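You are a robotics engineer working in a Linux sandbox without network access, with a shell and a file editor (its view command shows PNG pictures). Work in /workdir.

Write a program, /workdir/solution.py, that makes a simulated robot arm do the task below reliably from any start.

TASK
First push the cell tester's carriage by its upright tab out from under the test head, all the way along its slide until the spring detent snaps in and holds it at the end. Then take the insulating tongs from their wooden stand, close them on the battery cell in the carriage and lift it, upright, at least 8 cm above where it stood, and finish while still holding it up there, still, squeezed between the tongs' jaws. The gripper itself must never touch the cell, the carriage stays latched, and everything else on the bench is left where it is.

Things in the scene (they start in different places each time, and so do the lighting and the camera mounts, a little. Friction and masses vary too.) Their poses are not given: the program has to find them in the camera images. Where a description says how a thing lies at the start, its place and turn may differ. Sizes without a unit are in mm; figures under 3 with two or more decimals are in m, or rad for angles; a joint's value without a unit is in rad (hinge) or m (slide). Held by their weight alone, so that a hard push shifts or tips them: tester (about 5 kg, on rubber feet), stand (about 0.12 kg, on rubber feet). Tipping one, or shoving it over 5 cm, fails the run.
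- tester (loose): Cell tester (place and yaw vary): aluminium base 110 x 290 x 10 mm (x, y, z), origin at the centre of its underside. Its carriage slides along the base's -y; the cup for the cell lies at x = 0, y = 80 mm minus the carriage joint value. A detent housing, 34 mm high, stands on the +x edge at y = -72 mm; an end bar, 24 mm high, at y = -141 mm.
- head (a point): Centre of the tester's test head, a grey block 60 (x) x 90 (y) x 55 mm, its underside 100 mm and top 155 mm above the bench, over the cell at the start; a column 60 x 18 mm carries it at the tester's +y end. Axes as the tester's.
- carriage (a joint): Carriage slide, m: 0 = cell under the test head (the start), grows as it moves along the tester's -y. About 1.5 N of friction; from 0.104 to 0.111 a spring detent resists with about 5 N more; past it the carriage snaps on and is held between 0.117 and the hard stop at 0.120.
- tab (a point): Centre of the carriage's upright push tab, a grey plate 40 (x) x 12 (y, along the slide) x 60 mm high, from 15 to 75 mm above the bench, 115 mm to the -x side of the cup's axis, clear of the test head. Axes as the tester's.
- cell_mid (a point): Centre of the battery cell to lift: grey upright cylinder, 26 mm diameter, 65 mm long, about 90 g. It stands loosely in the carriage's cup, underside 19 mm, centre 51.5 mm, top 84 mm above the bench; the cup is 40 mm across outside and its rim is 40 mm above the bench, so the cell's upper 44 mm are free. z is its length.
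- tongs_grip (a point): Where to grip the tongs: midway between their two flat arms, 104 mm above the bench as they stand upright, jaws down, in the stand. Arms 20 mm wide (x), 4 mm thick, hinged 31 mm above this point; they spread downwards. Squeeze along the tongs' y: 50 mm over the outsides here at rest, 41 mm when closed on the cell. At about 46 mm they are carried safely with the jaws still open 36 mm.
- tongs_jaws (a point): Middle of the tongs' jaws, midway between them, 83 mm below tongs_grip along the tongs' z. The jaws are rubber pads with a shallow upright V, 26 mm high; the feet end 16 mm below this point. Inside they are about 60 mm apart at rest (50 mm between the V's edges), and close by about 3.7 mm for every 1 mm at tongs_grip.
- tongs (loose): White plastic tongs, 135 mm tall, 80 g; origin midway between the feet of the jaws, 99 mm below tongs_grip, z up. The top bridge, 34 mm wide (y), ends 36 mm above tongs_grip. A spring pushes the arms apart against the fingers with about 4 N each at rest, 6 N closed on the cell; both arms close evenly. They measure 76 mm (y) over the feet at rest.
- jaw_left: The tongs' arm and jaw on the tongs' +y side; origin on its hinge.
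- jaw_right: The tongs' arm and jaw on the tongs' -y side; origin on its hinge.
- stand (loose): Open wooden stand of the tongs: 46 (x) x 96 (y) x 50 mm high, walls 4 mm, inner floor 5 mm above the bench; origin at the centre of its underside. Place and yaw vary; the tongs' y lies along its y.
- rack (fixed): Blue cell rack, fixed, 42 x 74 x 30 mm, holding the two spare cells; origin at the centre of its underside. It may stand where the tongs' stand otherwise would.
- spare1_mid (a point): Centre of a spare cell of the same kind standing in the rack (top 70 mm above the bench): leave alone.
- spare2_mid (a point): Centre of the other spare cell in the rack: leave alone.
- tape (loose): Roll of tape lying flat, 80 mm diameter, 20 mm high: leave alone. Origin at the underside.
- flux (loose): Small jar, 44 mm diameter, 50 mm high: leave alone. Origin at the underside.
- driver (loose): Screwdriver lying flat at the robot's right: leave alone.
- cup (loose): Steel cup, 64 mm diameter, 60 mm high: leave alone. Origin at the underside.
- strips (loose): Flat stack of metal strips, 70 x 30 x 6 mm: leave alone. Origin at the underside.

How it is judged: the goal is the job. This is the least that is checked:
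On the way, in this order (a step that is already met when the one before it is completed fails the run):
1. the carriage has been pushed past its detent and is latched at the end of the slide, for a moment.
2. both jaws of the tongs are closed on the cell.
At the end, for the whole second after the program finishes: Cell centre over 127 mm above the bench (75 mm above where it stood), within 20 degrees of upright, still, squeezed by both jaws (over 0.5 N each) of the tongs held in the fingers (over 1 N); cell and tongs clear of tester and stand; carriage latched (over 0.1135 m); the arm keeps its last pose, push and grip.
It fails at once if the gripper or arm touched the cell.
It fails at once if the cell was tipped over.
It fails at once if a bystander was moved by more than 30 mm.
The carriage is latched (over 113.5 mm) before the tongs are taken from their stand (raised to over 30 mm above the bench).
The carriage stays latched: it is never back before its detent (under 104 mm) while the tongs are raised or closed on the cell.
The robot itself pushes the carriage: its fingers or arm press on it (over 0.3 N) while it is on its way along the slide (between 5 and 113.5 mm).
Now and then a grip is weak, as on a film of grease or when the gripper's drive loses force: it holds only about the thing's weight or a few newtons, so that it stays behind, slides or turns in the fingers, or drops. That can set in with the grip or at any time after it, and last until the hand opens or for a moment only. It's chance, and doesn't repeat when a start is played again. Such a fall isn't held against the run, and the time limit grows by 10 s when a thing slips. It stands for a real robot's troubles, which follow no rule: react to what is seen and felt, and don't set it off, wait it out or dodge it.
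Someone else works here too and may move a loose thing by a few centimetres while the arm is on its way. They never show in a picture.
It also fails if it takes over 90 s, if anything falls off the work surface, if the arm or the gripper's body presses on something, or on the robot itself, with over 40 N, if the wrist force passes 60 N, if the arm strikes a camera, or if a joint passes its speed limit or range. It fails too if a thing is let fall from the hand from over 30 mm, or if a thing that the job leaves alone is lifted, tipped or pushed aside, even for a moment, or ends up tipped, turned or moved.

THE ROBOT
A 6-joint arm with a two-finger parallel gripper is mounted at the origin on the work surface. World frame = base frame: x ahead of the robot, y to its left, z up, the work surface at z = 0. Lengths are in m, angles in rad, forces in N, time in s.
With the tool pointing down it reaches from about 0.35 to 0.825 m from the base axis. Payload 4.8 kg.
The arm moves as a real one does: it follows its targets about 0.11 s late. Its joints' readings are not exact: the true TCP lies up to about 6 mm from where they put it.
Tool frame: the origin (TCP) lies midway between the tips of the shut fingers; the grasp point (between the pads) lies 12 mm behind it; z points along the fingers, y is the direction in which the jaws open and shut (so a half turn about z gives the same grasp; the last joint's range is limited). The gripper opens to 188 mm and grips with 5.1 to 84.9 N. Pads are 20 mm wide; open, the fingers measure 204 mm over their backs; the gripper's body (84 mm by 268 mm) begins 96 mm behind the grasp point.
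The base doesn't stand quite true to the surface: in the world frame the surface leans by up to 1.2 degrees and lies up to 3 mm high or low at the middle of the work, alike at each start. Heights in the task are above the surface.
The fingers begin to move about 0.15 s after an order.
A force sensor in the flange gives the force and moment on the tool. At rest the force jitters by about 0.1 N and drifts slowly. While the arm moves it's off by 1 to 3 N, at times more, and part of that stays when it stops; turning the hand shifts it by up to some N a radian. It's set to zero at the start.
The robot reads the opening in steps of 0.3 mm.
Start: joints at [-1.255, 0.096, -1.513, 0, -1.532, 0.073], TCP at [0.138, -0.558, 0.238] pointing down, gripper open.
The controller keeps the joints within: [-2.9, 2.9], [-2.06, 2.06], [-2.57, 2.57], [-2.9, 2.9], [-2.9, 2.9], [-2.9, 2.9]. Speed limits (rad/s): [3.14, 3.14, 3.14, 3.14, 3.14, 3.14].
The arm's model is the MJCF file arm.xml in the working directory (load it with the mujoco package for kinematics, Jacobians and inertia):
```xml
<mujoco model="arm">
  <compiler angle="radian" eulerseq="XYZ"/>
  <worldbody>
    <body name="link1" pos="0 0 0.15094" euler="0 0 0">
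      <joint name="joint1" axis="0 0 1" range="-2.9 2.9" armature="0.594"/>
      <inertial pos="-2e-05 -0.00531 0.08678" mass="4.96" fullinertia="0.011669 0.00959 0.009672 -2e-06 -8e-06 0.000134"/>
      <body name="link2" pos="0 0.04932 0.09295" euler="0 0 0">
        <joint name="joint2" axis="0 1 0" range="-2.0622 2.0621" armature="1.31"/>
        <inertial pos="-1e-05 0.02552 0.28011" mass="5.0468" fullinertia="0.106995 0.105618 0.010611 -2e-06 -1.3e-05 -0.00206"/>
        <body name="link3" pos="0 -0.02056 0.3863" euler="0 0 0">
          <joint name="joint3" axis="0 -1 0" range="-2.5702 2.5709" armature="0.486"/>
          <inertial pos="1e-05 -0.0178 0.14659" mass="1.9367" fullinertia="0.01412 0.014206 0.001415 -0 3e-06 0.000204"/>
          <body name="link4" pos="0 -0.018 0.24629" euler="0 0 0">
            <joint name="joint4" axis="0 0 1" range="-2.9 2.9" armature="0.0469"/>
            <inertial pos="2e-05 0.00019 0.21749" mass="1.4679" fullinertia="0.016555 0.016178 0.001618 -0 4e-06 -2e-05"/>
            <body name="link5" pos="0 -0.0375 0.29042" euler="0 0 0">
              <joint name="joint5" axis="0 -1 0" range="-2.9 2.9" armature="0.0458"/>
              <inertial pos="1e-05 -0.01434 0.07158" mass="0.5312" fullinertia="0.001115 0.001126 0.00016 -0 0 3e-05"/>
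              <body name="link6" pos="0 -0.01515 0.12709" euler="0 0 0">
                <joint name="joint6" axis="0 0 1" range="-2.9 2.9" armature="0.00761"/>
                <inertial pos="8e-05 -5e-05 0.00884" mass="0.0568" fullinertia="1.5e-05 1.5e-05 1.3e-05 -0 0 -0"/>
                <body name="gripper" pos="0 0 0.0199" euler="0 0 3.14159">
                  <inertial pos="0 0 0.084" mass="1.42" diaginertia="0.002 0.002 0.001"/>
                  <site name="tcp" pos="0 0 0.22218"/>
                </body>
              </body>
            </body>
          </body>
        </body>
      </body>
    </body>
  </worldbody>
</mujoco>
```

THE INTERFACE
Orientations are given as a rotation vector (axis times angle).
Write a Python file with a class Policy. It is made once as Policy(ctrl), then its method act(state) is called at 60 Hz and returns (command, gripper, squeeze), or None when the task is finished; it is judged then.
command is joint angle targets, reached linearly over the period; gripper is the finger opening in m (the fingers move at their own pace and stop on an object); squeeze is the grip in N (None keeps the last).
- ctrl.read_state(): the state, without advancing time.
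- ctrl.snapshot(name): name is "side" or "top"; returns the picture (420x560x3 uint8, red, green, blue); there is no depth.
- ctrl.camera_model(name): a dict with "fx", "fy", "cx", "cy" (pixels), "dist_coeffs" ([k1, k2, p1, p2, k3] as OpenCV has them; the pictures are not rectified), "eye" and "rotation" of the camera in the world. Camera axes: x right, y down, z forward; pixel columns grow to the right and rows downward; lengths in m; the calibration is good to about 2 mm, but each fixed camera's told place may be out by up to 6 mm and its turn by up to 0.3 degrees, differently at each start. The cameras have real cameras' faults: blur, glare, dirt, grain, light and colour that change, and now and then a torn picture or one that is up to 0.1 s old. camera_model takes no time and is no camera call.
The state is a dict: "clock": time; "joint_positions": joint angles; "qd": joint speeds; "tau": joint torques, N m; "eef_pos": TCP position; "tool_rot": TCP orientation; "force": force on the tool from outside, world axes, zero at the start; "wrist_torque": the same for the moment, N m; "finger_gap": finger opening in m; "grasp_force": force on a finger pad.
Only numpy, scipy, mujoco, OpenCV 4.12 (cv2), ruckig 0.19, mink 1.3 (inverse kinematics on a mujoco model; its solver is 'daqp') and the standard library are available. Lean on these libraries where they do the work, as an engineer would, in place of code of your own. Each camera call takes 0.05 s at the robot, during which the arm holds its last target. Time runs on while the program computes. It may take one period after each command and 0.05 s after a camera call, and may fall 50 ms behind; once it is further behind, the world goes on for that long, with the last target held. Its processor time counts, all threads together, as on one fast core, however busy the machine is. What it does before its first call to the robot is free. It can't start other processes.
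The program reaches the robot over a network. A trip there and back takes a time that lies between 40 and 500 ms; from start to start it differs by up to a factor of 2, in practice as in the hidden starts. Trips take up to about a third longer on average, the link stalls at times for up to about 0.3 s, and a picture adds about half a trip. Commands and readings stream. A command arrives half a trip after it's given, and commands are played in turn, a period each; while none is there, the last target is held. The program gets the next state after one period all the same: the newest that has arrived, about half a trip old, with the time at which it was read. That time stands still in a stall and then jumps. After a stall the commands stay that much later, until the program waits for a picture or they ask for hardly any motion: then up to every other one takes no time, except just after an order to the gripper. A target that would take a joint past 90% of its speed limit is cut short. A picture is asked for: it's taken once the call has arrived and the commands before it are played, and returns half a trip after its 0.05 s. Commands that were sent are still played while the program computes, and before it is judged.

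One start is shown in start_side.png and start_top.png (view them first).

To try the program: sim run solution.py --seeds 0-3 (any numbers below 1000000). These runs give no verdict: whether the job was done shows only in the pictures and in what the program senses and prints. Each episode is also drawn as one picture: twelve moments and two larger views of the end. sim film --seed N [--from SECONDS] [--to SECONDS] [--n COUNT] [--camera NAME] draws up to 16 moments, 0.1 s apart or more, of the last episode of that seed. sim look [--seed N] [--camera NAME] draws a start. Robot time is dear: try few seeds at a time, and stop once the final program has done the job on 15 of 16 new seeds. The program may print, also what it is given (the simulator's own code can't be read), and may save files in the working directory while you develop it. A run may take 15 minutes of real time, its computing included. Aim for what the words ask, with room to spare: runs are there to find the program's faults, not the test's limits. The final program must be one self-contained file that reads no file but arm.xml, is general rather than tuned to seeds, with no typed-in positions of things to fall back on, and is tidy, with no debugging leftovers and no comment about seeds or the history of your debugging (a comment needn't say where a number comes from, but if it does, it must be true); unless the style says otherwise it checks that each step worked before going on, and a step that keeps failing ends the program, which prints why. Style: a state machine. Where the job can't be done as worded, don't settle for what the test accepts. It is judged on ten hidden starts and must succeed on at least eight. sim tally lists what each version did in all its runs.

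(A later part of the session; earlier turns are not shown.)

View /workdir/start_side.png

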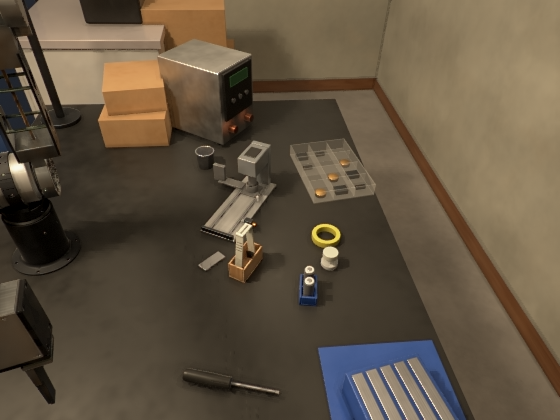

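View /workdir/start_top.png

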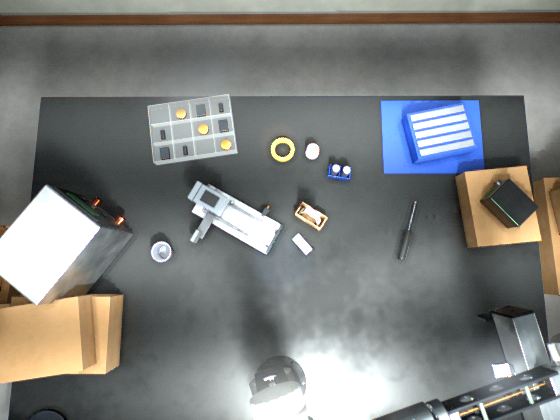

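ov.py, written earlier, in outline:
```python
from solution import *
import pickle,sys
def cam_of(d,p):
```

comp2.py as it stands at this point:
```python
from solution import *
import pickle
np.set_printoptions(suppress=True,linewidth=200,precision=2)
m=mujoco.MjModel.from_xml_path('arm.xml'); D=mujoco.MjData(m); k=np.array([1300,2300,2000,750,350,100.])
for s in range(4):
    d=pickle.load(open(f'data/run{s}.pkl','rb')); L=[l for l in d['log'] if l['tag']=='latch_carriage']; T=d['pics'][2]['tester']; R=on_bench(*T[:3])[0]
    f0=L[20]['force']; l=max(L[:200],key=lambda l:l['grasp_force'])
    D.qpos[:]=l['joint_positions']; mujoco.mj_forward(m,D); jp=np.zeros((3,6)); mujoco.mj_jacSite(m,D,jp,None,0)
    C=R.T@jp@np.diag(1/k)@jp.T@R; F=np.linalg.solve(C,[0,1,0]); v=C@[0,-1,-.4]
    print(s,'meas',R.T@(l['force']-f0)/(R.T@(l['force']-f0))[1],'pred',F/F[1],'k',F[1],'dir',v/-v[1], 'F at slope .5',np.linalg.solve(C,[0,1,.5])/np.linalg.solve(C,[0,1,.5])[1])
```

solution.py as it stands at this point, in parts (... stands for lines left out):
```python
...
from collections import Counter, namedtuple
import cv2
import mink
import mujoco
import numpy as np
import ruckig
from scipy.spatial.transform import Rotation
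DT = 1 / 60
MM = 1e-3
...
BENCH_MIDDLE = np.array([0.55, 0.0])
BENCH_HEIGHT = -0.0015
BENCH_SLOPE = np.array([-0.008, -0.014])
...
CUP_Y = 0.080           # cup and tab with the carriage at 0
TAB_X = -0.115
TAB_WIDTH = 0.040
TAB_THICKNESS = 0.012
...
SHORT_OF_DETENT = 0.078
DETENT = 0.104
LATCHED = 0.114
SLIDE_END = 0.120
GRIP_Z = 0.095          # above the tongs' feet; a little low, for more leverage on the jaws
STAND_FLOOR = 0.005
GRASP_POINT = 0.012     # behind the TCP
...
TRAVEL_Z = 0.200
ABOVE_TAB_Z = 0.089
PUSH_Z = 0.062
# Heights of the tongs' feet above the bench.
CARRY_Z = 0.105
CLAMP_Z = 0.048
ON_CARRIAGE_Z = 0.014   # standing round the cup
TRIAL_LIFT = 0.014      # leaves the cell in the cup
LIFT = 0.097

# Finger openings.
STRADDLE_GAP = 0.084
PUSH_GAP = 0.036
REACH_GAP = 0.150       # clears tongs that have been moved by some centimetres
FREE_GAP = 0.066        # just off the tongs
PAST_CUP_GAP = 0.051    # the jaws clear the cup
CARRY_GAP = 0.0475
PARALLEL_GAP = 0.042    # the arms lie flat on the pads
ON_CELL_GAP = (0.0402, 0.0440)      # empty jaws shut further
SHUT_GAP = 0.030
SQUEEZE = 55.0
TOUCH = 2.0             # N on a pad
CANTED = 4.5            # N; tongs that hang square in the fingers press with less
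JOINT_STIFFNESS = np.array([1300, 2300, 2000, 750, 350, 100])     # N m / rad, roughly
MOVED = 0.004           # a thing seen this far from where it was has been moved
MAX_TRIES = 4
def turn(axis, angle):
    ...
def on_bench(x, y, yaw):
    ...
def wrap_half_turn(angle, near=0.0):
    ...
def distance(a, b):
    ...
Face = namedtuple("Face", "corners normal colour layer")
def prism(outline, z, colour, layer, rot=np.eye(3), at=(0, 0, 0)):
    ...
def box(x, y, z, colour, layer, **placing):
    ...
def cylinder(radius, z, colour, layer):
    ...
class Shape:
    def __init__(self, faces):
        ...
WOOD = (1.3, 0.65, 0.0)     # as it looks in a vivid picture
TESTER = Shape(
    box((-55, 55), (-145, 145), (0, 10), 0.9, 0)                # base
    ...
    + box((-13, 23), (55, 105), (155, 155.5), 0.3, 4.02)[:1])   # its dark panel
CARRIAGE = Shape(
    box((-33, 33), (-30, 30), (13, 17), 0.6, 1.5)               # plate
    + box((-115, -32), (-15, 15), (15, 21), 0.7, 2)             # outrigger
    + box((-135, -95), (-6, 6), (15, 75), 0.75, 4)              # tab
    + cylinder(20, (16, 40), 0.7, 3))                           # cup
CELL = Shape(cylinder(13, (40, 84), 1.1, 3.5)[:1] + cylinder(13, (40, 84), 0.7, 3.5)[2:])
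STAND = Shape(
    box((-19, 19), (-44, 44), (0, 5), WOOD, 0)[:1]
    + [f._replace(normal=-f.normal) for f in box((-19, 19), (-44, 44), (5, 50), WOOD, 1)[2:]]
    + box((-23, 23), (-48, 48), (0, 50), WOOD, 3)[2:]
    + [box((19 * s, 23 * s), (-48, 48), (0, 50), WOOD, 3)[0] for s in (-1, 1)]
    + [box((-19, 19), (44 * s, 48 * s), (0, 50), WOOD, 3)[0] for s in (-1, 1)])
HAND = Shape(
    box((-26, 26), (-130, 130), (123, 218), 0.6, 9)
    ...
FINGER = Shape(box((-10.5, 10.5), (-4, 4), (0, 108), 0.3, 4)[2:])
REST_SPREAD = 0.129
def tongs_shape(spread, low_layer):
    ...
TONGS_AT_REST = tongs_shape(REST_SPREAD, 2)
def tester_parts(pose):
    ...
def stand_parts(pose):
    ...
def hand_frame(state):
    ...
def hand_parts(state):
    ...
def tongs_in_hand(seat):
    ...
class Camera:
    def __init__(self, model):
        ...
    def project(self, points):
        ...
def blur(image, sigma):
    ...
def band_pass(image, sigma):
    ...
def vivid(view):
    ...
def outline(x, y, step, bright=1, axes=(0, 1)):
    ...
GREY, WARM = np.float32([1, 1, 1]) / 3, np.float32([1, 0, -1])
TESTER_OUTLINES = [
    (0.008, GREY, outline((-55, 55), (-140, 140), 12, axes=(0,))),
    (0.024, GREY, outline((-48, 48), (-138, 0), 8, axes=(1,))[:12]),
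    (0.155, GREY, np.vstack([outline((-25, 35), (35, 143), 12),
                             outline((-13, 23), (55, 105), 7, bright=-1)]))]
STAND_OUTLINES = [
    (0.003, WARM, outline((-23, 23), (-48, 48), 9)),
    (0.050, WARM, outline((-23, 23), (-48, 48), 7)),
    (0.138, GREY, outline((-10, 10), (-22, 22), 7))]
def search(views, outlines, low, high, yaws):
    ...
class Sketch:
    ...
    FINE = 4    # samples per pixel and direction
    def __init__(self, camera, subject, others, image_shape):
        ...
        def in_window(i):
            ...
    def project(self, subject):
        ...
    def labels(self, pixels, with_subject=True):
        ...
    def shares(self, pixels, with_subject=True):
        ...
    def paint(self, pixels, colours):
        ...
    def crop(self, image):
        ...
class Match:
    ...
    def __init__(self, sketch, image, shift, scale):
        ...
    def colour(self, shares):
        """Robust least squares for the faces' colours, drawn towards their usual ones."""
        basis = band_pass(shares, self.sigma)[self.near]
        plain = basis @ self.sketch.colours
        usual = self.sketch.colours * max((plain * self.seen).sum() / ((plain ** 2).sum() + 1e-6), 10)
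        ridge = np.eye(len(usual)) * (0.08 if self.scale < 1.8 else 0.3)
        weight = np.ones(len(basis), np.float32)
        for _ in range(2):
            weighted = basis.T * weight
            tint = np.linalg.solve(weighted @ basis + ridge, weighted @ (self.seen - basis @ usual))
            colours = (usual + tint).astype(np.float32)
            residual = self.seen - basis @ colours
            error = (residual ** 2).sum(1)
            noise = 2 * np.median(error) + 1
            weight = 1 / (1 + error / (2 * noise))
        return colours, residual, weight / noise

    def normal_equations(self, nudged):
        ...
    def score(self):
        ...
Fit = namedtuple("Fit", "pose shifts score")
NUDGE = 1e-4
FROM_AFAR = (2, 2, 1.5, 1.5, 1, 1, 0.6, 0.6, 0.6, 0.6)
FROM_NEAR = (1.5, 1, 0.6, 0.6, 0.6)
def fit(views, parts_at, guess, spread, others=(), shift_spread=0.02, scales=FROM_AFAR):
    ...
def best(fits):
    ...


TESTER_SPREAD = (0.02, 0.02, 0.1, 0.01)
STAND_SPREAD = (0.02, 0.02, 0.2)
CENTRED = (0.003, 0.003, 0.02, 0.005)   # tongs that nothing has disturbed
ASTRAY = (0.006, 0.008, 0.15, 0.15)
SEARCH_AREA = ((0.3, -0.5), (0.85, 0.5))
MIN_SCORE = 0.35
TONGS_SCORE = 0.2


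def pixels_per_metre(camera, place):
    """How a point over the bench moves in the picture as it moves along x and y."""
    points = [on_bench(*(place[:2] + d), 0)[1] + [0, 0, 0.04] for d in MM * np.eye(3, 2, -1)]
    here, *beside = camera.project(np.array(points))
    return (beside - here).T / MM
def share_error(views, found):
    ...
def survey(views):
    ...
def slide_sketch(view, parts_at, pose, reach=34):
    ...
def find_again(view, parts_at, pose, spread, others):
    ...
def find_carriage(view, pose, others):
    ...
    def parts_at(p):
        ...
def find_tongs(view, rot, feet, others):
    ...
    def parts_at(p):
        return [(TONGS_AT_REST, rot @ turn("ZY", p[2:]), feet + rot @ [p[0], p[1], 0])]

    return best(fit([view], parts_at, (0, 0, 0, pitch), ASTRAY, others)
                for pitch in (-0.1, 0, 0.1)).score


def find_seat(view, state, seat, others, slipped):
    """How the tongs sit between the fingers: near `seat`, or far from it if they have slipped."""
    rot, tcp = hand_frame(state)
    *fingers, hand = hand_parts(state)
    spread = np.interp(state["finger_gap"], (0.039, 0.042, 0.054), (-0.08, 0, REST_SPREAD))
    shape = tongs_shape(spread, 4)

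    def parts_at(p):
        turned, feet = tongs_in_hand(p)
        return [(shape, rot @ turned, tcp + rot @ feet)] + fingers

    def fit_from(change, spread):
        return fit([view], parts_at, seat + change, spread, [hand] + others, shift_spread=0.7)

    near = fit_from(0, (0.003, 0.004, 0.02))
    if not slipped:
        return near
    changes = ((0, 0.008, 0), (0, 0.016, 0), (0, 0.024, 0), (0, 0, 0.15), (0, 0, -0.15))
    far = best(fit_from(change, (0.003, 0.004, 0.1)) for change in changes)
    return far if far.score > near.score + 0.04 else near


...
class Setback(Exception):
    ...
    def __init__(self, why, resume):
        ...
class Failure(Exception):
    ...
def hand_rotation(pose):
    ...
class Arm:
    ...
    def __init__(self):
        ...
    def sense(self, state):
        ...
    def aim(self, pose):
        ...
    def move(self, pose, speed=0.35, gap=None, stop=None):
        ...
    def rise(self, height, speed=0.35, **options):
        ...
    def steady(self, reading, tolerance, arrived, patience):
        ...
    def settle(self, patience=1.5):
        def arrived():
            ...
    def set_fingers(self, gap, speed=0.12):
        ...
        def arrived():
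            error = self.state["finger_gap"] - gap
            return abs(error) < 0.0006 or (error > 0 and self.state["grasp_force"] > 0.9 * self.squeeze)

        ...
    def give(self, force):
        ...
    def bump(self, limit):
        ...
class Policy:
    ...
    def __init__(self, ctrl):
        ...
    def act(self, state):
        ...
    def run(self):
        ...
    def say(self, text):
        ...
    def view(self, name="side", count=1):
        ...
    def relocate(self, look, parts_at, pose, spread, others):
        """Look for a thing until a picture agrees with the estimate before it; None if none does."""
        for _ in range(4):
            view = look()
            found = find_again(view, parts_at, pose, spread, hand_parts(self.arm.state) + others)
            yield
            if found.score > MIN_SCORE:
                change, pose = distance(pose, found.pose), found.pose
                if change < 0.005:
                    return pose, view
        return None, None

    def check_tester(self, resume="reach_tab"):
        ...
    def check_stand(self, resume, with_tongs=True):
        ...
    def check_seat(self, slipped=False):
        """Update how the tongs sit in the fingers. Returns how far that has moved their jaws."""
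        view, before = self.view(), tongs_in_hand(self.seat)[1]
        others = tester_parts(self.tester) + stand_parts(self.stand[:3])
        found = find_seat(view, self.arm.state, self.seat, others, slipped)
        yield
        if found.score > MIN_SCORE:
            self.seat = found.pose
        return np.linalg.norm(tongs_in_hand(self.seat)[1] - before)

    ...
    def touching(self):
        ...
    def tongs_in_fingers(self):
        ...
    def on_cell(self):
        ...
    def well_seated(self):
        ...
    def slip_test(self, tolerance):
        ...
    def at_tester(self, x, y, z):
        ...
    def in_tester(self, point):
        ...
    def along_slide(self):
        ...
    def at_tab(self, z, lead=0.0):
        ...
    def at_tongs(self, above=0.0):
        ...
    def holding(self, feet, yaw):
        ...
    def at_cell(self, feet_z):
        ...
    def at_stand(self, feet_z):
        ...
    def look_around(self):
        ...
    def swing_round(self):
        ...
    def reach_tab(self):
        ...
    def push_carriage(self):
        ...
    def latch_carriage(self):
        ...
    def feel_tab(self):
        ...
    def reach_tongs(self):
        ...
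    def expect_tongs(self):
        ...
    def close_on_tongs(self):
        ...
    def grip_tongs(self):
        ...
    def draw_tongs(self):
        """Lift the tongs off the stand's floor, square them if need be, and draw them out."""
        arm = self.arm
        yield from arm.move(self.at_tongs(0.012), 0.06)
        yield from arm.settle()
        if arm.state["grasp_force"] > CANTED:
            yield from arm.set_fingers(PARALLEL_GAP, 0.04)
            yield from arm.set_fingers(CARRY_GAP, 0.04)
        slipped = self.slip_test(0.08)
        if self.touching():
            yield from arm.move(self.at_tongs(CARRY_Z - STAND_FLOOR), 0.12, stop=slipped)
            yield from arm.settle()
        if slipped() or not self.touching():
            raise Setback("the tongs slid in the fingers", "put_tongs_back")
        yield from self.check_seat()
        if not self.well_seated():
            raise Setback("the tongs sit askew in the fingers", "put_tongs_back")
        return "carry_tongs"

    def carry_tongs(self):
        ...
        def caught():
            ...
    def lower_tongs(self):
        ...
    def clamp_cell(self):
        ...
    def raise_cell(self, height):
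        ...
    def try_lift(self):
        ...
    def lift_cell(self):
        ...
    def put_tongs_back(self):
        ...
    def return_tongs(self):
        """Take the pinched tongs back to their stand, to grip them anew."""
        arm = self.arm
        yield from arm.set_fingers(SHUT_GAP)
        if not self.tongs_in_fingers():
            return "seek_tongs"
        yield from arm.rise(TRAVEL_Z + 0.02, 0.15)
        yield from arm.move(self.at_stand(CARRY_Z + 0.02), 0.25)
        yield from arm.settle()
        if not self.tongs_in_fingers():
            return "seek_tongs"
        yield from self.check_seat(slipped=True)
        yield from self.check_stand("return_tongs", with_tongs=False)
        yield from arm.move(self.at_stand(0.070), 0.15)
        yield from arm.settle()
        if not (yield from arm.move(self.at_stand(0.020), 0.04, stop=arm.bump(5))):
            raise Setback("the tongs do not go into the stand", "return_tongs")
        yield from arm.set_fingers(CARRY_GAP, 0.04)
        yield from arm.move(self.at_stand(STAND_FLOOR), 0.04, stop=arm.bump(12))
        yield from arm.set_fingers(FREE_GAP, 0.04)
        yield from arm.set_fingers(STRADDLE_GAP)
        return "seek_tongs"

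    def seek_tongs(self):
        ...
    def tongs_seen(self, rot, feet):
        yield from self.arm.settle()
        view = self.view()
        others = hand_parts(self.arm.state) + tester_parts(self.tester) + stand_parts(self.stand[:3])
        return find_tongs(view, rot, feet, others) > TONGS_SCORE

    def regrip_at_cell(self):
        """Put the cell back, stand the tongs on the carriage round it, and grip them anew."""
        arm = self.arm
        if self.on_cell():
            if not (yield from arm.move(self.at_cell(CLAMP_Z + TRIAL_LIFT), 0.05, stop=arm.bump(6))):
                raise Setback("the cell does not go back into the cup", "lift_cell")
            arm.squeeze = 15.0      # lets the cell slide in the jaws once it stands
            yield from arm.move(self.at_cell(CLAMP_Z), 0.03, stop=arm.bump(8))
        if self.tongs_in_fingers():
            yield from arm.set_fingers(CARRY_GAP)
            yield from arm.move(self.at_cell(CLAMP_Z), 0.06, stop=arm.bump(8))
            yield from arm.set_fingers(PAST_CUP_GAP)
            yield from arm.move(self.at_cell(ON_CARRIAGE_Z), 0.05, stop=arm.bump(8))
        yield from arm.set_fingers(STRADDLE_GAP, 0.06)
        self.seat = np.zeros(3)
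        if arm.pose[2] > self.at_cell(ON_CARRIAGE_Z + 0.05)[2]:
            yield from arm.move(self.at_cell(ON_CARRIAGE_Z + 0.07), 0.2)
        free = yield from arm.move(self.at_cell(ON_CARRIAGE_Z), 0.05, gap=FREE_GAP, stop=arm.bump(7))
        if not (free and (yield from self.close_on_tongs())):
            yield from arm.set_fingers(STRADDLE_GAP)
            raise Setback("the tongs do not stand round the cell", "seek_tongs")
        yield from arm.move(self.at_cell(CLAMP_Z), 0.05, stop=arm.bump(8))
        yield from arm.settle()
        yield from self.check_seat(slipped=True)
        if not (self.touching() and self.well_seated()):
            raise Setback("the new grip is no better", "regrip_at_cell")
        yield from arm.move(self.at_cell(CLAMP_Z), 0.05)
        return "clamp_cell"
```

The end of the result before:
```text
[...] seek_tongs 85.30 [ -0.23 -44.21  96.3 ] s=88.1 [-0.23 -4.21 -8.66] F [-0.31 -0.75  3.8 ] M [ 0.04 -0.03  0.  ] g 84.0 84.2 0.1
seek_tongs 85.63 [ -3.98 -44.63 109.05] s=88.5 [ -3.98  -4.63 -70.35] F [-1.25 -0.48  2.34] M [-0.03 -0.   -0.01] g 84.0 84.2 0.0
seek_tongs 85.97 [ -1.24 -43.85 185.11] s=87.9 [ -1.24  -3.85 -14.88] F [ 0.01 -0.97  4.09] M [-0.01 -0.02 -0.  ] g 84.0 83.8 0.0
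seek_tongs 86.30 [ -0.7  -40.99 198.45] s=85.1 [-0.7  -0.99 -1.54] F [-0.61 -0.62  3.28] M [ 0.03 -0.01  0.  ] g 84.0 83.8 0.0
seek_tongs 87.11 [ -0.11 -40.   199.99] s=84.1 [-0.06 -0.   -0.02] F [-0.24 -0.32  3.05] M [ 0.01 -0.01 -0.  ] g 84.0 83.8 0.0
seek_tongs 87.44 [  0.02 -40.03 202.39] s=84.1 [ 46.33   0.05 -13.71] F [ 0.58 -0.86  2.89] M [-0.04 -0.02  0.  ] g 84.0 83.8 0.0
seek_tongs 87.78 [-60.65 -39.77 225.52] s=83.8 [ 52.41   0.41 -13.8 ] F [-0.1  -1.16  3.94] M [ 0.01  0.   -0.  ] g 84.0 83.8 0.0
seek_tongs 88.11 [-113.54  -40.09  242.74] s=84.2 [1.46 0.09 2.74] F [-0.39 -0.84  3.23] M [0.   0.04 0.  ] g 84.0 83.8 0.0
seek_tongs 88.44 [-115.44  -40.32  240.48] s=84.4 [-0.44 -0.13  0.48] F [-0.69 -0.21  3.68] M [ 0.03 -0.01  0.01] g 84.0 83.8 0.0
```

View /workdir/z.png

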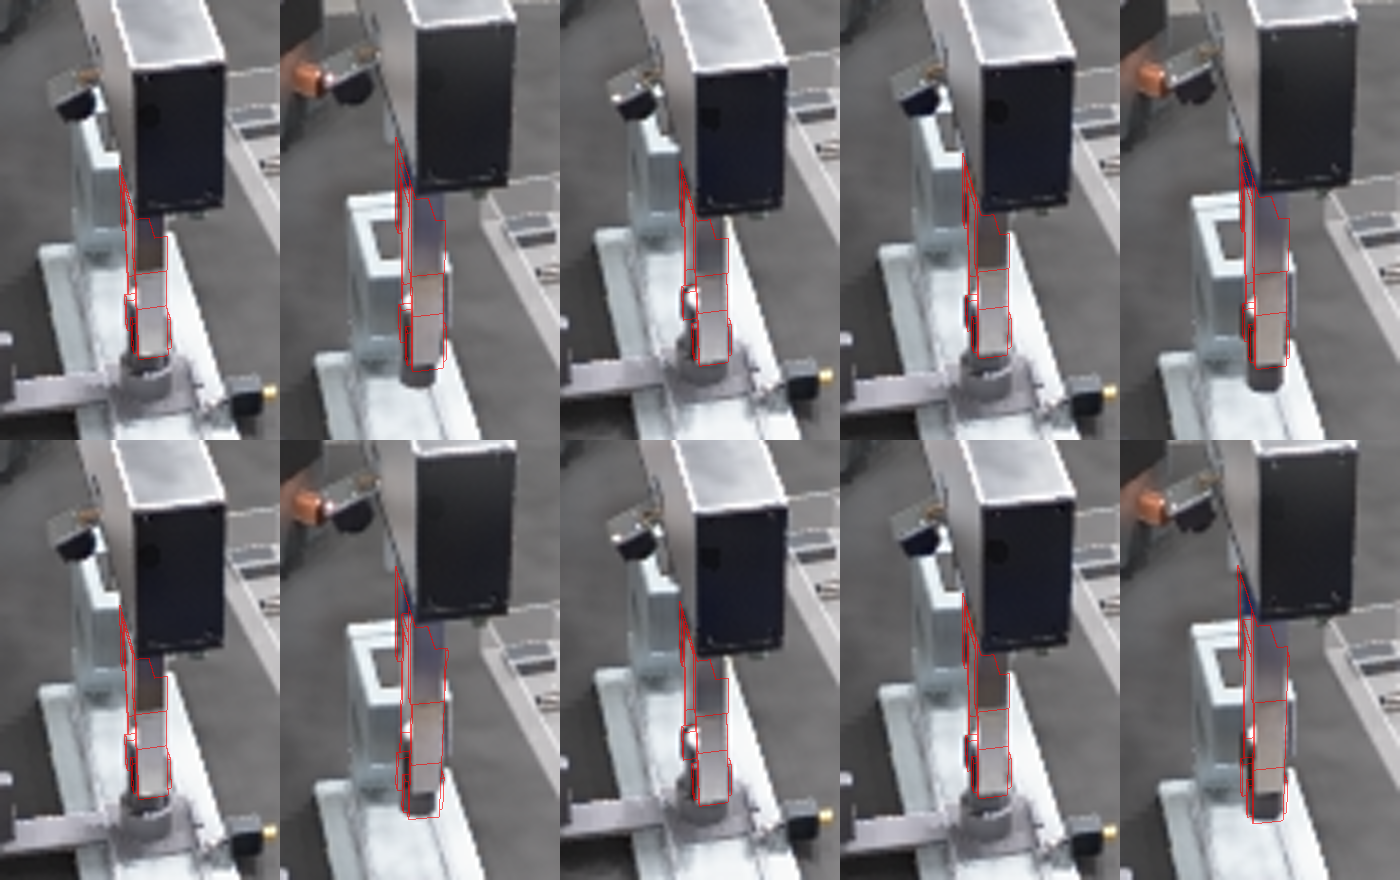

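```bash
cd /workdir && export OMP_NUM_THREADS=1 OPENBLAS_NUM_THREADS=1; cp solution.py sol_bak.py; python - <<'E'
s=open('solution.py').read()
def rep(a,b):
    global s
    assert s.count(a)==1,(a,s.count(a)); s=s.replace(a,b)
rep('''STAND = Shape(
''','''HELD_CELL = Shape(cylinder(13, (-29, 36), 1.1, 4)[:1] + cylinder(13, (-29, 36), 0.6, 4)[2:])
STAND = Shape(
''')
rep('def find_seat(view, state, seat, others, slipped):','def find_seat(view, state, seat, others, slipped, with_cell):')
rep('    shape = tongs_shape(spread, 4)\n','    held = [tongs_shape(spread, 4)] + ([HELD_CELL] if with_cell else [])\n')
rep('        return [(shape, rot @ turned, tcp + rot @ feet)] + fingers','        return [(shape, rot @ turned, tcp + rot @ feet) for shape in held] + fingers')
rep('''        others = tester_parts(self.tester) + stand_parts(self.stand[:3])
        found = find_seat(view, self.arm.state, self.seat, others, slipped)
''','''        with_cell = self.on_cell()
        others = tester_parts(self.tester)[:2 if with_cell else 3] + stand_parts(self.stand[:3])
        found = find_seat(view, self.arm.state, self.seat, others, slipped, with_cell)
''')
open('solution.py','w').write(s)
E
cat > t_held.py <<'E'
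from ov import *
import solution,glob,copy
from multiprocessing import Pool
def job(s):
    d=pickle.load(open(f'data/run{s}.pkl','rb')); out=[]
    for p in d['pics']:
        if p['tag'] in('try_lift','lift_cell') and 'seat' in p and 'shift' in p:
            cam=cam_of(d,p); img=p['img'].astype(np.float32); st=p['st']
            if not 0.0402<st['finger_gap']<.044: continue
            oth=tester_parts(p['tester'])[:2]+stand_parts(p['stand'][:3])
            rec=[]; ob=solution.best
            def b(fs):
                fs=list(fs); rec.extend(fs); return ob(fs)
            solution.best=b
            near=find_seat((cam,img),st,p['seat'],oth,False,True)
            f=find_seat((cam,img),st,p['seat'],oth,True,True)
            solution.best=ob
            D=lambda q:np.linalg.norm(tongs_in_hand(q)[1]-tongs_in_hand(p['seat'])[1])*1e3
            wrong=[r for r in rec if D(r.pose)>7]
            w=max(wrong,key=lambda r:r.score) if wrong else None
            # the estimate 18 mm too high, as after a real slide
            g=find_seat((cam,img),st,p['seat']-[0,.018,0],oth,True,True)
            out.append(f"{s} {p['tag']:9s} near {(near.pose*1e3).round(1)} {near.score:.2f} shifted {D(f.pose):.1f} | best wrong {'' if w is None else ((w.pose*1e3).round(0),round(w.score-near.score,2))} | from 18 off: err {D(g.pose):.1f}")
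    return out
with Pool(8) as P:
    for o in P.map(job,[6,7,8,9,10,11,12,13,14,15,16,17,18,19,20,22,23]+list(range(100,108))):
        for l in o: print(l)
E
python t_held.py
```

```text
6 lift_cell near [-2.1  1.  30.9] 0.46 shifted 4.2 | best wrong (array([-1., 22., 96.]), -0.21) | from 18 off: err 3.9
7 lift_cell near [-1.1  3.5 15.7] 0.60 shifted 2.8 | best wrong (array([ -1.,   6., -38.]), -0.0) | from 18 off: err 2.8
8 lift_cell near [  2.3   2.8 -28.4] 0.75 shifted 6.8 | best wrong (array([  2.,   5., -35.]), -0.0) | from 18 off: err 8.1
9 lift_cell near [-2.2  1.  23.7] 0.67 shifted 12.9 | best wrong (array([  0.,   8., -86.]), 0.1) | from 18 off: err 6.1
10 lift_cell near [-1.2  2.9 13.4] 0.47 shifted 3.6 | best wrong (array([-1., 21., 55.]), -0.24) | from 18 off: err 4.1
11 lift_cell near [-6.2 -0.3  7.2] 0.78 shifted 7.3 | best wrong (array([-6., -0., 16.]), -0.0) | from 18 off: err 5.6
12 lift_cell near [-4.   6.2 18.7] 0.77 shifted 2.7 | best wrong (array([-5., 26.,  9.]), -0.17) | from 18 off: err 18.9
12 lift_cell near [-2.7  5.5 23.7] 0.72 shifted 4.2 | best wrong (array([-4., 30., 39.]), -0.13) | from 18 off: err 19.3
13 lift_cell near [-0.   7.1 20.7] 0.84 shifted 1.7 | best wrong (array([  2.,   4., 152.]), -0.1) | from 18 off: err 2.1
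14 lift_cell near [-1.8  4.1 12.5] 0.84 shifted 3.0 | best wrong (array([-3., 22., 22.]), -0.18) | from 18 off: err 3.5
14 lift_cell near [-1.9  4.6 19.5] 0.83 shifted 3.4 | best wrong (array([-4., 23., 24.]), -0.14) | from 18 off: err 3.8
15 lift_cell near [ 1.   5.4 19.7] 0.68 shifted 6.5 | best wrong (array([ 1.,  6., 24.]), 0.0) | from 18 off: err 6.8
15 lift_cell near [-1.8  3.  24.1] 0.70 shifted 3.8 | best wrong (array([-2., 12., 13.]), -0.23) | from 18 off: err 4.5
15 lift_cell near [3.5 6.7 2.8] 0.66 shifted 3.5 | best wrong (array([ 4., 25.,  4.]), -0.21) | from 18 off: err 3.3
15 lift_cell near [0.6 3.1 3.9] 0.72 shifted 1.9 | best wrong (array([ 1., 11., -8.]), -0.22) | from 18 off: err 1.1
16 lift_cell near [-0.1  6.3 10.2] 0.74 shifted 3.5 | best wrong (array([-0., 27.,  8.]), -0.13) | from 18 off: err 18.8
16 lift_cell near [-0.6  5.7  7.6] 0.68 shifted 4.1 | best wrong (array([-0., 21., 17.]), -0.1) | from 18 off: err 18.4
17 try_lift  near [ -1.5  -1.  -25.3] 0.73 shifted 1.4 | best wrong (array([ -2.,  11., -42.]), -0.17) | from 18 off: err 3.9
17 lift_cell near [ -1.8  -2.4 -20.4] 0.64 shifted 1.8 | best wrong (array([ -1.,  14., -31.]), -0.42) | from 18 off: err 2.6
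17 try_lift  near [-2.4 -2.8  7.5] 0.61 shifted 2.2 | best wrong (array([  -3.,   -1., -102.]), -0.14) | from 18 off: err 3.9
17 lift_cell near [-2.1 -1.6 27.9] 0.64 shifted 2.1 | best wrong (array([-0., 18., 30.]), -0.43) | from 18 off: err 2.3
18 try_lift  near [ 2.7  0.3 24.7] 0.75 shifted 1.0 | best wrong (array([ 2., 24., -8.]), -0.25) | from 18 off: err 1.2
18 lift_cell near [ 1.8 -0.9 11.3] 0.80 shifted 1.4 | best wrong (array([  1.,  25., -10.]), -0.28) | from 18 off: err 0.9
19 try_lift  near [-0.7  0.4  7.9] 0.70 shifted 0.6 | best wrong (array([ -1.,   8., -10.]), -0.16) | from 18 off: err 0.4
19 lift_cell near [-2.1  0.3 14.9] 0.82 shifted 2.3 | best wrong (array([-2., 23., -8.]), -0.19) | from 18 off: err 2.3
20 try_lift  near [-5.1  2.7 16.3] 0.66 shifted 2.6 | best wrong (array([-6., 27., 19.]), -0.21) | from 18 off: err 3.0
20 lift_cell near [-3.6  1.4  4.9] 0.75 shifted 1.9 | best wrong (array([-4., 22., 15.]), -0.23) | from 18 off: err 1.9
22 try_lift  near [ 0.8 -1.1 -9.2] 0.76 shifted 2.0 | best wrong (array([  1.,   6., -17.]), -0.11) | from 18 off: err 2.4
22 lift_cell near [ 2.5 -4.1  2.8] 0.79 shifted 4.1 | best wrong (array([ 2., 19., 29.]), -0.2) | from 18 off: err 5.3
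22 try_lift  near [  1.4   1.5 -13.2] 0.76 shifted 1.8 | best wrong (array([  1.,  24., -14.]), -0.2) | from 18 off: err 2.1
22 lift_cell near [ 1.4 -0.7 -6.9] 0.79 shifted 2.6 | best wrong (array([ 2., 23.,  9.]), -0.18) | from 18 off: err 3.9
23 try_lift  near [-0.3  0.1 23. ] 0.70 shifted 2.0 | best wrong (array([ 1., 22., 17.]), -0.16) | from 18 off: err 1.4
23 lift_cell near [ 1.2 -1.4 20.8] 0.75 shifted 2.2 | best wrong (array([ 0., 18., 28.]), -0.19) | from 18 off: err 2.4
100 try_lift  near [ -1.7  -1.2 -25.5] 0.73 shifted 1.2 | best wrong (array([ 1., 21., -3.]), -0.33) | from 18 off: err 1.3
100 lift_cell near [ -1.4  -0.1 -24.6] 0.65 shifted 0.3 | best wrong (array([-0., 17., 38.]), -0.33) | from 18 off: err 2.3
101 try_lift  near [ 0.8  0.9 -9.2] 0.80 shifted 1.2 | best wrong (array([ 1., 24.,  6.]), -0.15) | from 18 off: err 0.9
101 lift_cell near [  1.5  -0.3 -16.6] 0.87 shifted 1.9 | best wrong (array([ 1., 17., -9.]), -0.16) | from 18 off: err 2.1
102 try_lift  near [-0.9  2.  11.8] 0.66 shifted 1.8 | best wrong (array([-2., 10.,  8.]), -0.08) | from 18 off: err 19.9
102 lift_cell near [-1.4  0.6 22.8] 0.75 shifted 3.0 | best wrong (array([-2., 21., 22.]), -0.11) | from 18 off: err 3.9
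103 try_lift  near [ 2.5 -0.2 44.2] 0.65 shifted 2.0 | best wrong (array([ 2., 15., 23.]), -0.08) | from 18 off: err 2.9
103 lift_cell near [ 1.7 -2.  15.7] 0.76 shifted 1.6 | best wrong (array([ 1., 12., 10.]), -0.09) | from 18 off: err 2.4
104 try_lift  near [ 0.6  1.2 14.6] 0.54 shifted 1.4 | best wrong (array([ 1., 11., 39.]), -0.06) | from 18 off: err 17.9
104 lift_cell near [-0.6  0.2  4.1] 0.57 shifted 1.2 | best wrong (array([-1., 15., 22.]), -0.04) | from 18 off: err 17.0
105 try_lift  near [ 0.9  1.3 19.9] 0.73 shifted 0.6 | best wrong (array([ 0., 15., 45.]), -0.11) | from 18 off: err 0.7
105 lift_cell near [ 2.2  1.8 28.3] 0.78 shifted 1.2 | best wrong (array([ 1., 25., 50.]), -0.17) | from 18 off: err 1.5
106 try_lift  near [-0.2 -1.7 16.9] 0.67 shifted 0.6 | best wrong (array([ 1., 18., 48.]), -0.08) | from 18 off: err 0.7
106 lift_cell near [-1.1 -2.9 -9.3] 0.50 shifted 2.8 | best wrong (array([ -3.,  10., -61.]), -0.23) | from 18 off: err 6.9
107 try_lift  near [-3.4  1.7 12.2] 0.59 shifted 1.3 | best wrong (array([-2., 19., -1.]), -0.03) | from 18 off: err 3.7
107 lift_cell near [-3.3 -0.1  3.3] 0.85 shifted 3.1 | best wrong (array([-2., 25., -2.]), -0.07) | from 18 off: err 3.8
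```

```bash
cd /workdir && python - <<'E'
import re,collections,numpy as np
t=open('all.log').read()
d=collections.defaultdict(list)
for m in re.finditer(r's, (\w+):\s+\[(\w+_parts)\] d=(\S+) (\S+) (\S+) \|.*?s=(\S+)',t):
    dd=np.hypot(float(m[3]),float(m[4]))
    d[m[2],m[1],dd>8].append(float(m[6]))
for k,v in sorted(d.items()): print(k,len(v),np.sort(v)[:12].round(2),np.median(v).round(2))
E
grep -n "seed 23" -A60 all.log | tail -75 | cut -c1-150
```

```text
('stand_parts', 'reach_tongs', np.False_) 83 [0.58 0.6  0.6  0.62 0.64 0.65 0.66 0.66 0.68 0.69 0.69 0.7 ] 0.78
('stand_parts', 'reach_tongs', np.True_) 9 [0.25 0.28 0.29 0.32 0.58 0.64 0.85 0.89 0.9 ] 0.58
('stand_parts', 'return_tongs', np.False_) 3 [0.74 0.78 0.78] 0.78
('tester_parts', 'carry_tongs', np.False_) 35 [0.52 0.52 0.54 0.54 0.55 0.57 0.57 0.58 0.59 0.6  0.6  0.61] 0.62
('tester_parts', 'carry_tongs', np.True_) 3 [0.57 0.59 0.64] 0.59
('tester_parts', 'feel_tab', np.False_) 47 [0.59 0.59 0.6  0.6  0.62 0.62 0.65 0.66 0.67 0.67 0.67 0.68] 0.72
('tester_parts', 'feel_tab', np.True_) 6 [0.69 0.7  0.71 0.72 0.74 0.75] 0.72
('tester_parts', 'latch_carriage', np.False_) 35 [0.55 0.58 0.6  0.66 0.66 0.69 0.69 0.7  0.7  0.71 0.72 0.72] 0.75
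('tester_parts', 'push_carriage', np.False_) 45 [0.5  0.56 0.57 0.59 0.64 0.65 0.66 0.67 0.67 0.68 0.68 0.7 ] 0.74
('tester_parts', 'reach_tab', np.False_) 93 [0.56 0.58 0.58 0.58 0.6  0.6  0.61 0.68 0.69 0.7  0.7  0.71] 0.76
('tester_parts', 'reach_tab', np.True_) 3 [0.74 0.75 0.84] 0.75
1065:seed 23: ran (67.11 s, 5.52 s of it while the program computed)
1066-  peaks (forces smoothed over 0.04 s; joint_speed as a share of its limit): {'wrist_N': 20.27, 'joint_speed': 0.52}
1067-  printed:
1068-    KEY 6057353b
1069-      1.5 s, look_around:   tester 509.5 191.0 -167.1 -0.8 0.84 [-0.  0. -0. -0.] stand 514.1 -277.8 -296.8 1.2 -0.3 14.9 -1.1 0.81
1070-      6.4 s, reach_tab:   [tester_parts] d=-0.0 -0.2 3.8 | -1.0 s=0.83
1071-      6.6 s, reach_tab:   [carriage] -1.2 0.65
1072-      8.5 s, reach_tab:   [tester_parts] d=-0.0 -0.2 4.2 | -1.9 s=0.83
1073-      8.6 s, reach_tab:   [carriage] -3.0 0.66
1074-     13.1 s, push_carriage:   [tester_parts] d=-0.0 -0.1 3.7 | 79.6 s=0.80
1075-     13.2 s, push_carriage:   [carriage] 79.9 0.58
1076-     16.1 s, latch_carriage:   [tester_parts] d=-0.1 -0.2 3.4 | 119.6 s=0.81
1077-     16.2 s, latch_carriage:   [carriage] 119.6 0.65
1078-     17.5 s, feel_tab:   peak push 19.3, at stop 11.9
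1079-     17.5 s, feel_tab:   F at peak [ 3.5 17.1  5.5]
1080-     20.0 s, feel_tab:   [tester_parts] d=-0.3 -0.2 4.7 | 118.9 s=0.81
1081-     20.1 s, feel_tab:   [carriage] 118.9 0.73
1082-     23.8 s, reach_tongs:   offset 3.2 1.4
1083-     23.8 s, reach_tongs:   INJECT K
1084-     27.2 s, reach_tongs:   [stand_parts] d=1.5 0.1 -2.5 | 1.3 -0.9 11.8 -1.9 s=0.85
1085-     29.5 s, reach_tongs:   [stand_parts] d=-31.7 104.0 -78.5 | 0.3 -1.6 12.2 -1.7 s=0.28
1086-     30.1 s, reach_tongs:   [stand_parts] d=-31.5 104.0 -82.2 | 0.4 -0.9 11.3 -2.1 s=0.29
1087-     30.6 s, reach_tongs:   [stand_parts] d=-30.6 104.8 -117.1 | -0.1 -2.0 13.6 -2.3 s=0.25
1088-     31.2 s, reach_tongs:   [stand_parts] d=-31.1 101.1 -87.0 | -1.0 -1.6 12.5 -2.5 s=0.32
1089-     31.6 s, reach_tongs: can't see the stand clearly
1090-     33.6 s, reach_tongs:   [stand_parts] d=-14.8 34.7 1.8 | 1.0 0.2 12.8 -1.6 s=0.85
1091-     34.2 s, reach_tongs:   [stand_parts] d=-0.0 0.0 0.8 | 0.8 0.9 12.6 -1.2 s=0.85
1092-     34.3 s, reach_tongs: the tongs have been moved
1093-     36.3 s, reach_tongs:   [stand_parts] d=0.1 0.1 -1.2 | 0.9 -0.8 17.6 0.7 s=0.85
1094-     38.6 s, reach_tongs:   [stand_parts] d=-0.2 0.1 -3.0 | 1.2 -1.1 23.8 0.1 s=0.82
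1095-     40.9 s, draw_tongs:   INJECT A
1096-     42.0 s, draw_tongs: the tongs slid in the fingers
1097-     42.0 s, put_tongs_back:   enter
1098-     44.1 s, seek_tongs:   enter
1099-     46.1 s, seek_tongs:   [tongs] 0.82
1100-     48.0 s, reach_tongs:   [stand_parts] d=0.2 0.0 2.6 | 1.2 2.3 26.4 -3.2 s=0.84
1101-     50.2 s, reach_tongs:   [stand_parts] d=-0.1 0.0 -4.4 | 1.2 3.8 57.2 -11.2 s=0.81
1102-     55.3 s, draw_tongs:   [seat] 1.1 -0.6 6.2 shift [[-1.3 -0.2]] s=0.74 F=3.8 gap=47.7
1103-     58.3 s, carry_tongs:   [tester_parts] d=-0.1 0.2 2.7 | 119.8 s=0.71
1104-     58.5 s, carry_tongs:   [carriage] 119.9 0.66
1105-     58.8 s, carry_tongs:   [seat] -1.2 -1.9 15.0 shift [[-0.3  0. ]] s=0.79 F=3.8 gap=47.7
1106-     63.1 s, try_lift:   [seat] 0.0 0.3 23.5 shift [[-0.4  0. ]] s=0.67 F=54.9 gap=41.0
1107-     65.3 s, lift_cell:   [seat] 1.3 -0.1 21.5 shift [[-1.1 -0.1]] s=0.74 F=54.9 gap=41.0
1108-     65.6 s, done: the carriage is latched and the cell is held up in the tongs
1109-seed 22 drawn, picture: /workdir/pics/film_59_22.png
1110:seed 23 drawn, picture: /workdir/pics/film_59_23.png
1111-2 run
```

```bash
cd /workdir && python - <<'E'
s=open('solution.py').read()
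def rep(a,b):
    global s
    assert s.count(a)==1,(a,s.count(a)); s=s.replace(a,b)
rep('LIFT = 0.097\n','LIFT = 0.110            # enough even if the cell slides down in the jaws\n')
rep('MIN_SCORE = 0.35\n','MIN_SCORE = 0.35\nMOVED_SCORE = 0.45      # to believe that a thing is not where it was\n')
rep('''            if found.score > MIN_SCORE:
                change, pose = distance(pose, found.pose), found.pose
                if change < 0.005:
                    return pose, view
''','''            if found.score > MIN_SCORE and distance(pose, found.pose) < 0.005:
                return found.pose, view
            if found.score > MOVED_SCORE:
                pose = found.pose
''')
rep('''        usual = self.sketch.colours * max((plain * self.seen).sum() / ((plain ** 2).sum() + 1e-6), 10)
''','''        brightness = (plain * self.seen).sum() / ((plain ** 2).sum() + 1e-6)
        usual = self.sketch.colours * max(brightness, 10)
''')
rep('''            return abs(error) < 0.0006 or (error > 0 and self.state["grasp_force"] > 0.9 * self.squeeze)
''','''            stalled = error > 0 and self.state["grasp_force"] > 0.9 * self.squeeze
            return stalled or abs(error) < 0.0006
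''')
rep('''        """Look for a thing until a picture agrees with the estimate before it; None if none does."""
''','''        """Look for a thing until a picture agrees with the estimate before it, if one does."""
''')
rep('''        others = hand_parts(self.arm.state) + tester_parts(self.tester) + stand_parts(self.stand[:3])
        return find_tongs(view, rot, feet, others) > TONGS_SCORE
''','''        others = tester_parts(self.tester) + stand_parts(self.stand[:3])
        return find_tongs(view, rot, feet, hand_parts(self.arm.state) + others) > TONGS_SCORE
''')
rep('''            if not (yield from arm.move(self.at_cell(CLAMP_Z + TRIAL_LIFT), 0.05, stop=arm.bump(6))):
''','''            in_cup = self.at_cell(CLAMP_Z + TRIAL_LIFT)
            if not (yield from arm.move(in_cup, 0.05, stop=arm.bump(6))):
''')
rep('''            yield from arm.set_fingers(PAST_CUP_GAP)
''','''            yield from arm.set_fingers(PAST_CUP_GAP)
            self.seat[1] = min(self.seat[1], 0)     # tongs that hang low slide back up
''')
rep('''        yield from arm.set_fingers(CARRY_GAP, 0.04)
        yield from arm.move(self.at_stand(STAND_FLOOR), 0.04, stop=arm.bump(12))
''','''        yield from arm.set_fingers(CARRY_GAP, 0.04)
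        self.seat[1] = min(self.seat[1], 0)         # tongs that hang low slide back up
        yield from arm.move(self.at_stand(STAND_FLOOR), 0.04, stop=arm.bump(12))
''')
rep('''        free = yield from arm.move(self.at_cell(ON_CARRIAGE_Z), 0.05, gap=FREE_GAP, stop=arm.bump(7))
''','''        standing = self.at_cell(ON_CARRIAGE_Z)
        free = yield from arm.move(standing, 0.05, gap=FREE_GAP, stop=arm.bump(7))
''')
open('solution.py','w').write(s)
E
awk 'length>100{print FILENAME": "FNR}' solution.py; python -m pyflakes solution.py 2>&1 | head; python - <<'E'
import re,ast
s=open('/workdir/solution.py').read()
t=ast.parse(s)
names=set()
for n in ast.walk(t):
    if isinstance(n,(ast.FunctionDef,ast.ClassDef)): names.add(n.name)
    if isinstance(n,ast.Name) and isinstance(n.ctx,ast.Store): names.add(n.id)
    if isinstance(n,ast.Attribute) and isinstance(n.ctx,ast.Store): names.add(n.attr)
print([n for n in names if len(re.findall(r'\b'+n+r'\b',s))<2])
E
grep -h -E "on_cell|lift.*\[seat\]" all.log | grep -o "gap=.*" | sort | uniq -c
```

```text
['max_velocity', 'target_position', 'synchronization', 'current_position', 'act', 'Policy', 'control_interface']
      4 gap=40.6
     25 gap=41.0
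     20 gap=41.3
      8 gap=41.6
      1 gap=46.1
```

```bash
cd /workdir && sim run solution.py --seeds 200-203 2>&1 | tee -a final.log
```

```text
seed 200: stopped at 7.41 s: the arm or the gripper's body pressed on something with over 40 N (gripper body/arm wrist3 on welder_c0) (7.41 s, 1.26 s of it while the program computed)
  peaks (forces smoothed over 0.04 s; joint_speed as a share of its limit): {'wrist_N': 41.39, 'joint_speed': 0.37}
seed 201: ran (49.18 s, 3.57 s of it while the program computed)
  peaks (forces smoothed over 0.04 s; joint_speed as a share of its limit): {'wrist_N': 21.42, 'joint_speed': 0.52}
  printed:
     47.7 s, done: the carriage is latched and the cell is held up in the tongs
seed 202: ran (45.18 s, 3.57 s of it while the program computed)
  peaks (forces smoothed over 0.04 s; joint_speed as a share of its limit): {'wrist_N': 22.62, 'joint_speed': 0.52}
  printed:
     43.8 s, done: the carriage is latched and the cell is held up in the tongs
seed 203: ran (46.74 s, 3.59 s of it while the program computed)
  peaks (forces smoothed over 0.04 s; joint_speed as a share of its limit): {'wrist_N': 23.02, 'joint_speed': 0.52}
  printed:
     45.3 s, done: the carriage is latched and the cell is held up in the tongs
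seed 200 drawn, picture: /workdir/pics/film_64_200.png
seed 201 drawn, picture: /workdir/pics/film_64_201.png
seed 202 drawn, picture: /workdir/pics/film_64_202.png
seed 203 drawn, picture: /workdir/pics/film_64_203.png
4 run
```

View /workdir/pics/film_64_200.png

```bash
cd /workdir && sim look --seed 200 --camera top; sim look --seed 200 --camera side; ls *.py
```

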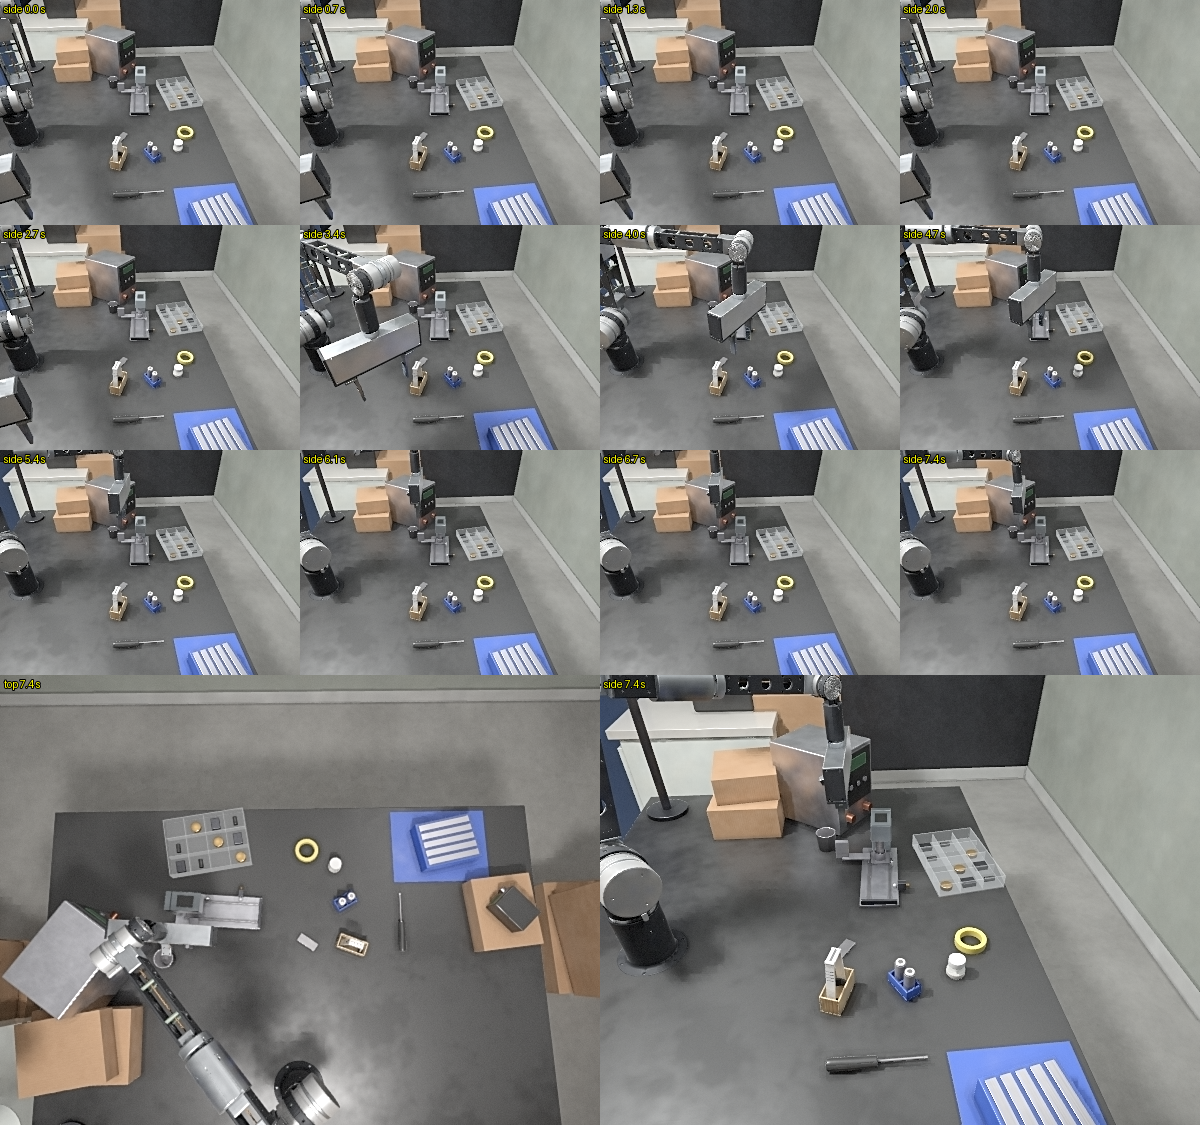

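```text
picture: /workdir/pics/look_51.png
picture: /workdir/pics/look_52.png
cal.py
cal2.py
cal3.py
cal4.py
cal5.py
collect.py
comp.py
comp2.py
dev.py
dev_AB.py
dev_BC.py
dev_DE.py
dev_FC.py
dev_GE.py
dev_H.py
dev_J.py
dev_KA.py
devtail.py
exp1.py
faults.py
lg.py
ov.py
reg.py
scan.py
sol_bak.py
solution.py
t_all.py
t_car.py
t_held.py
t_stand.py
t_survey.py
t_tongs.py
v0.py
v1.py
v2.py
v22.py
```

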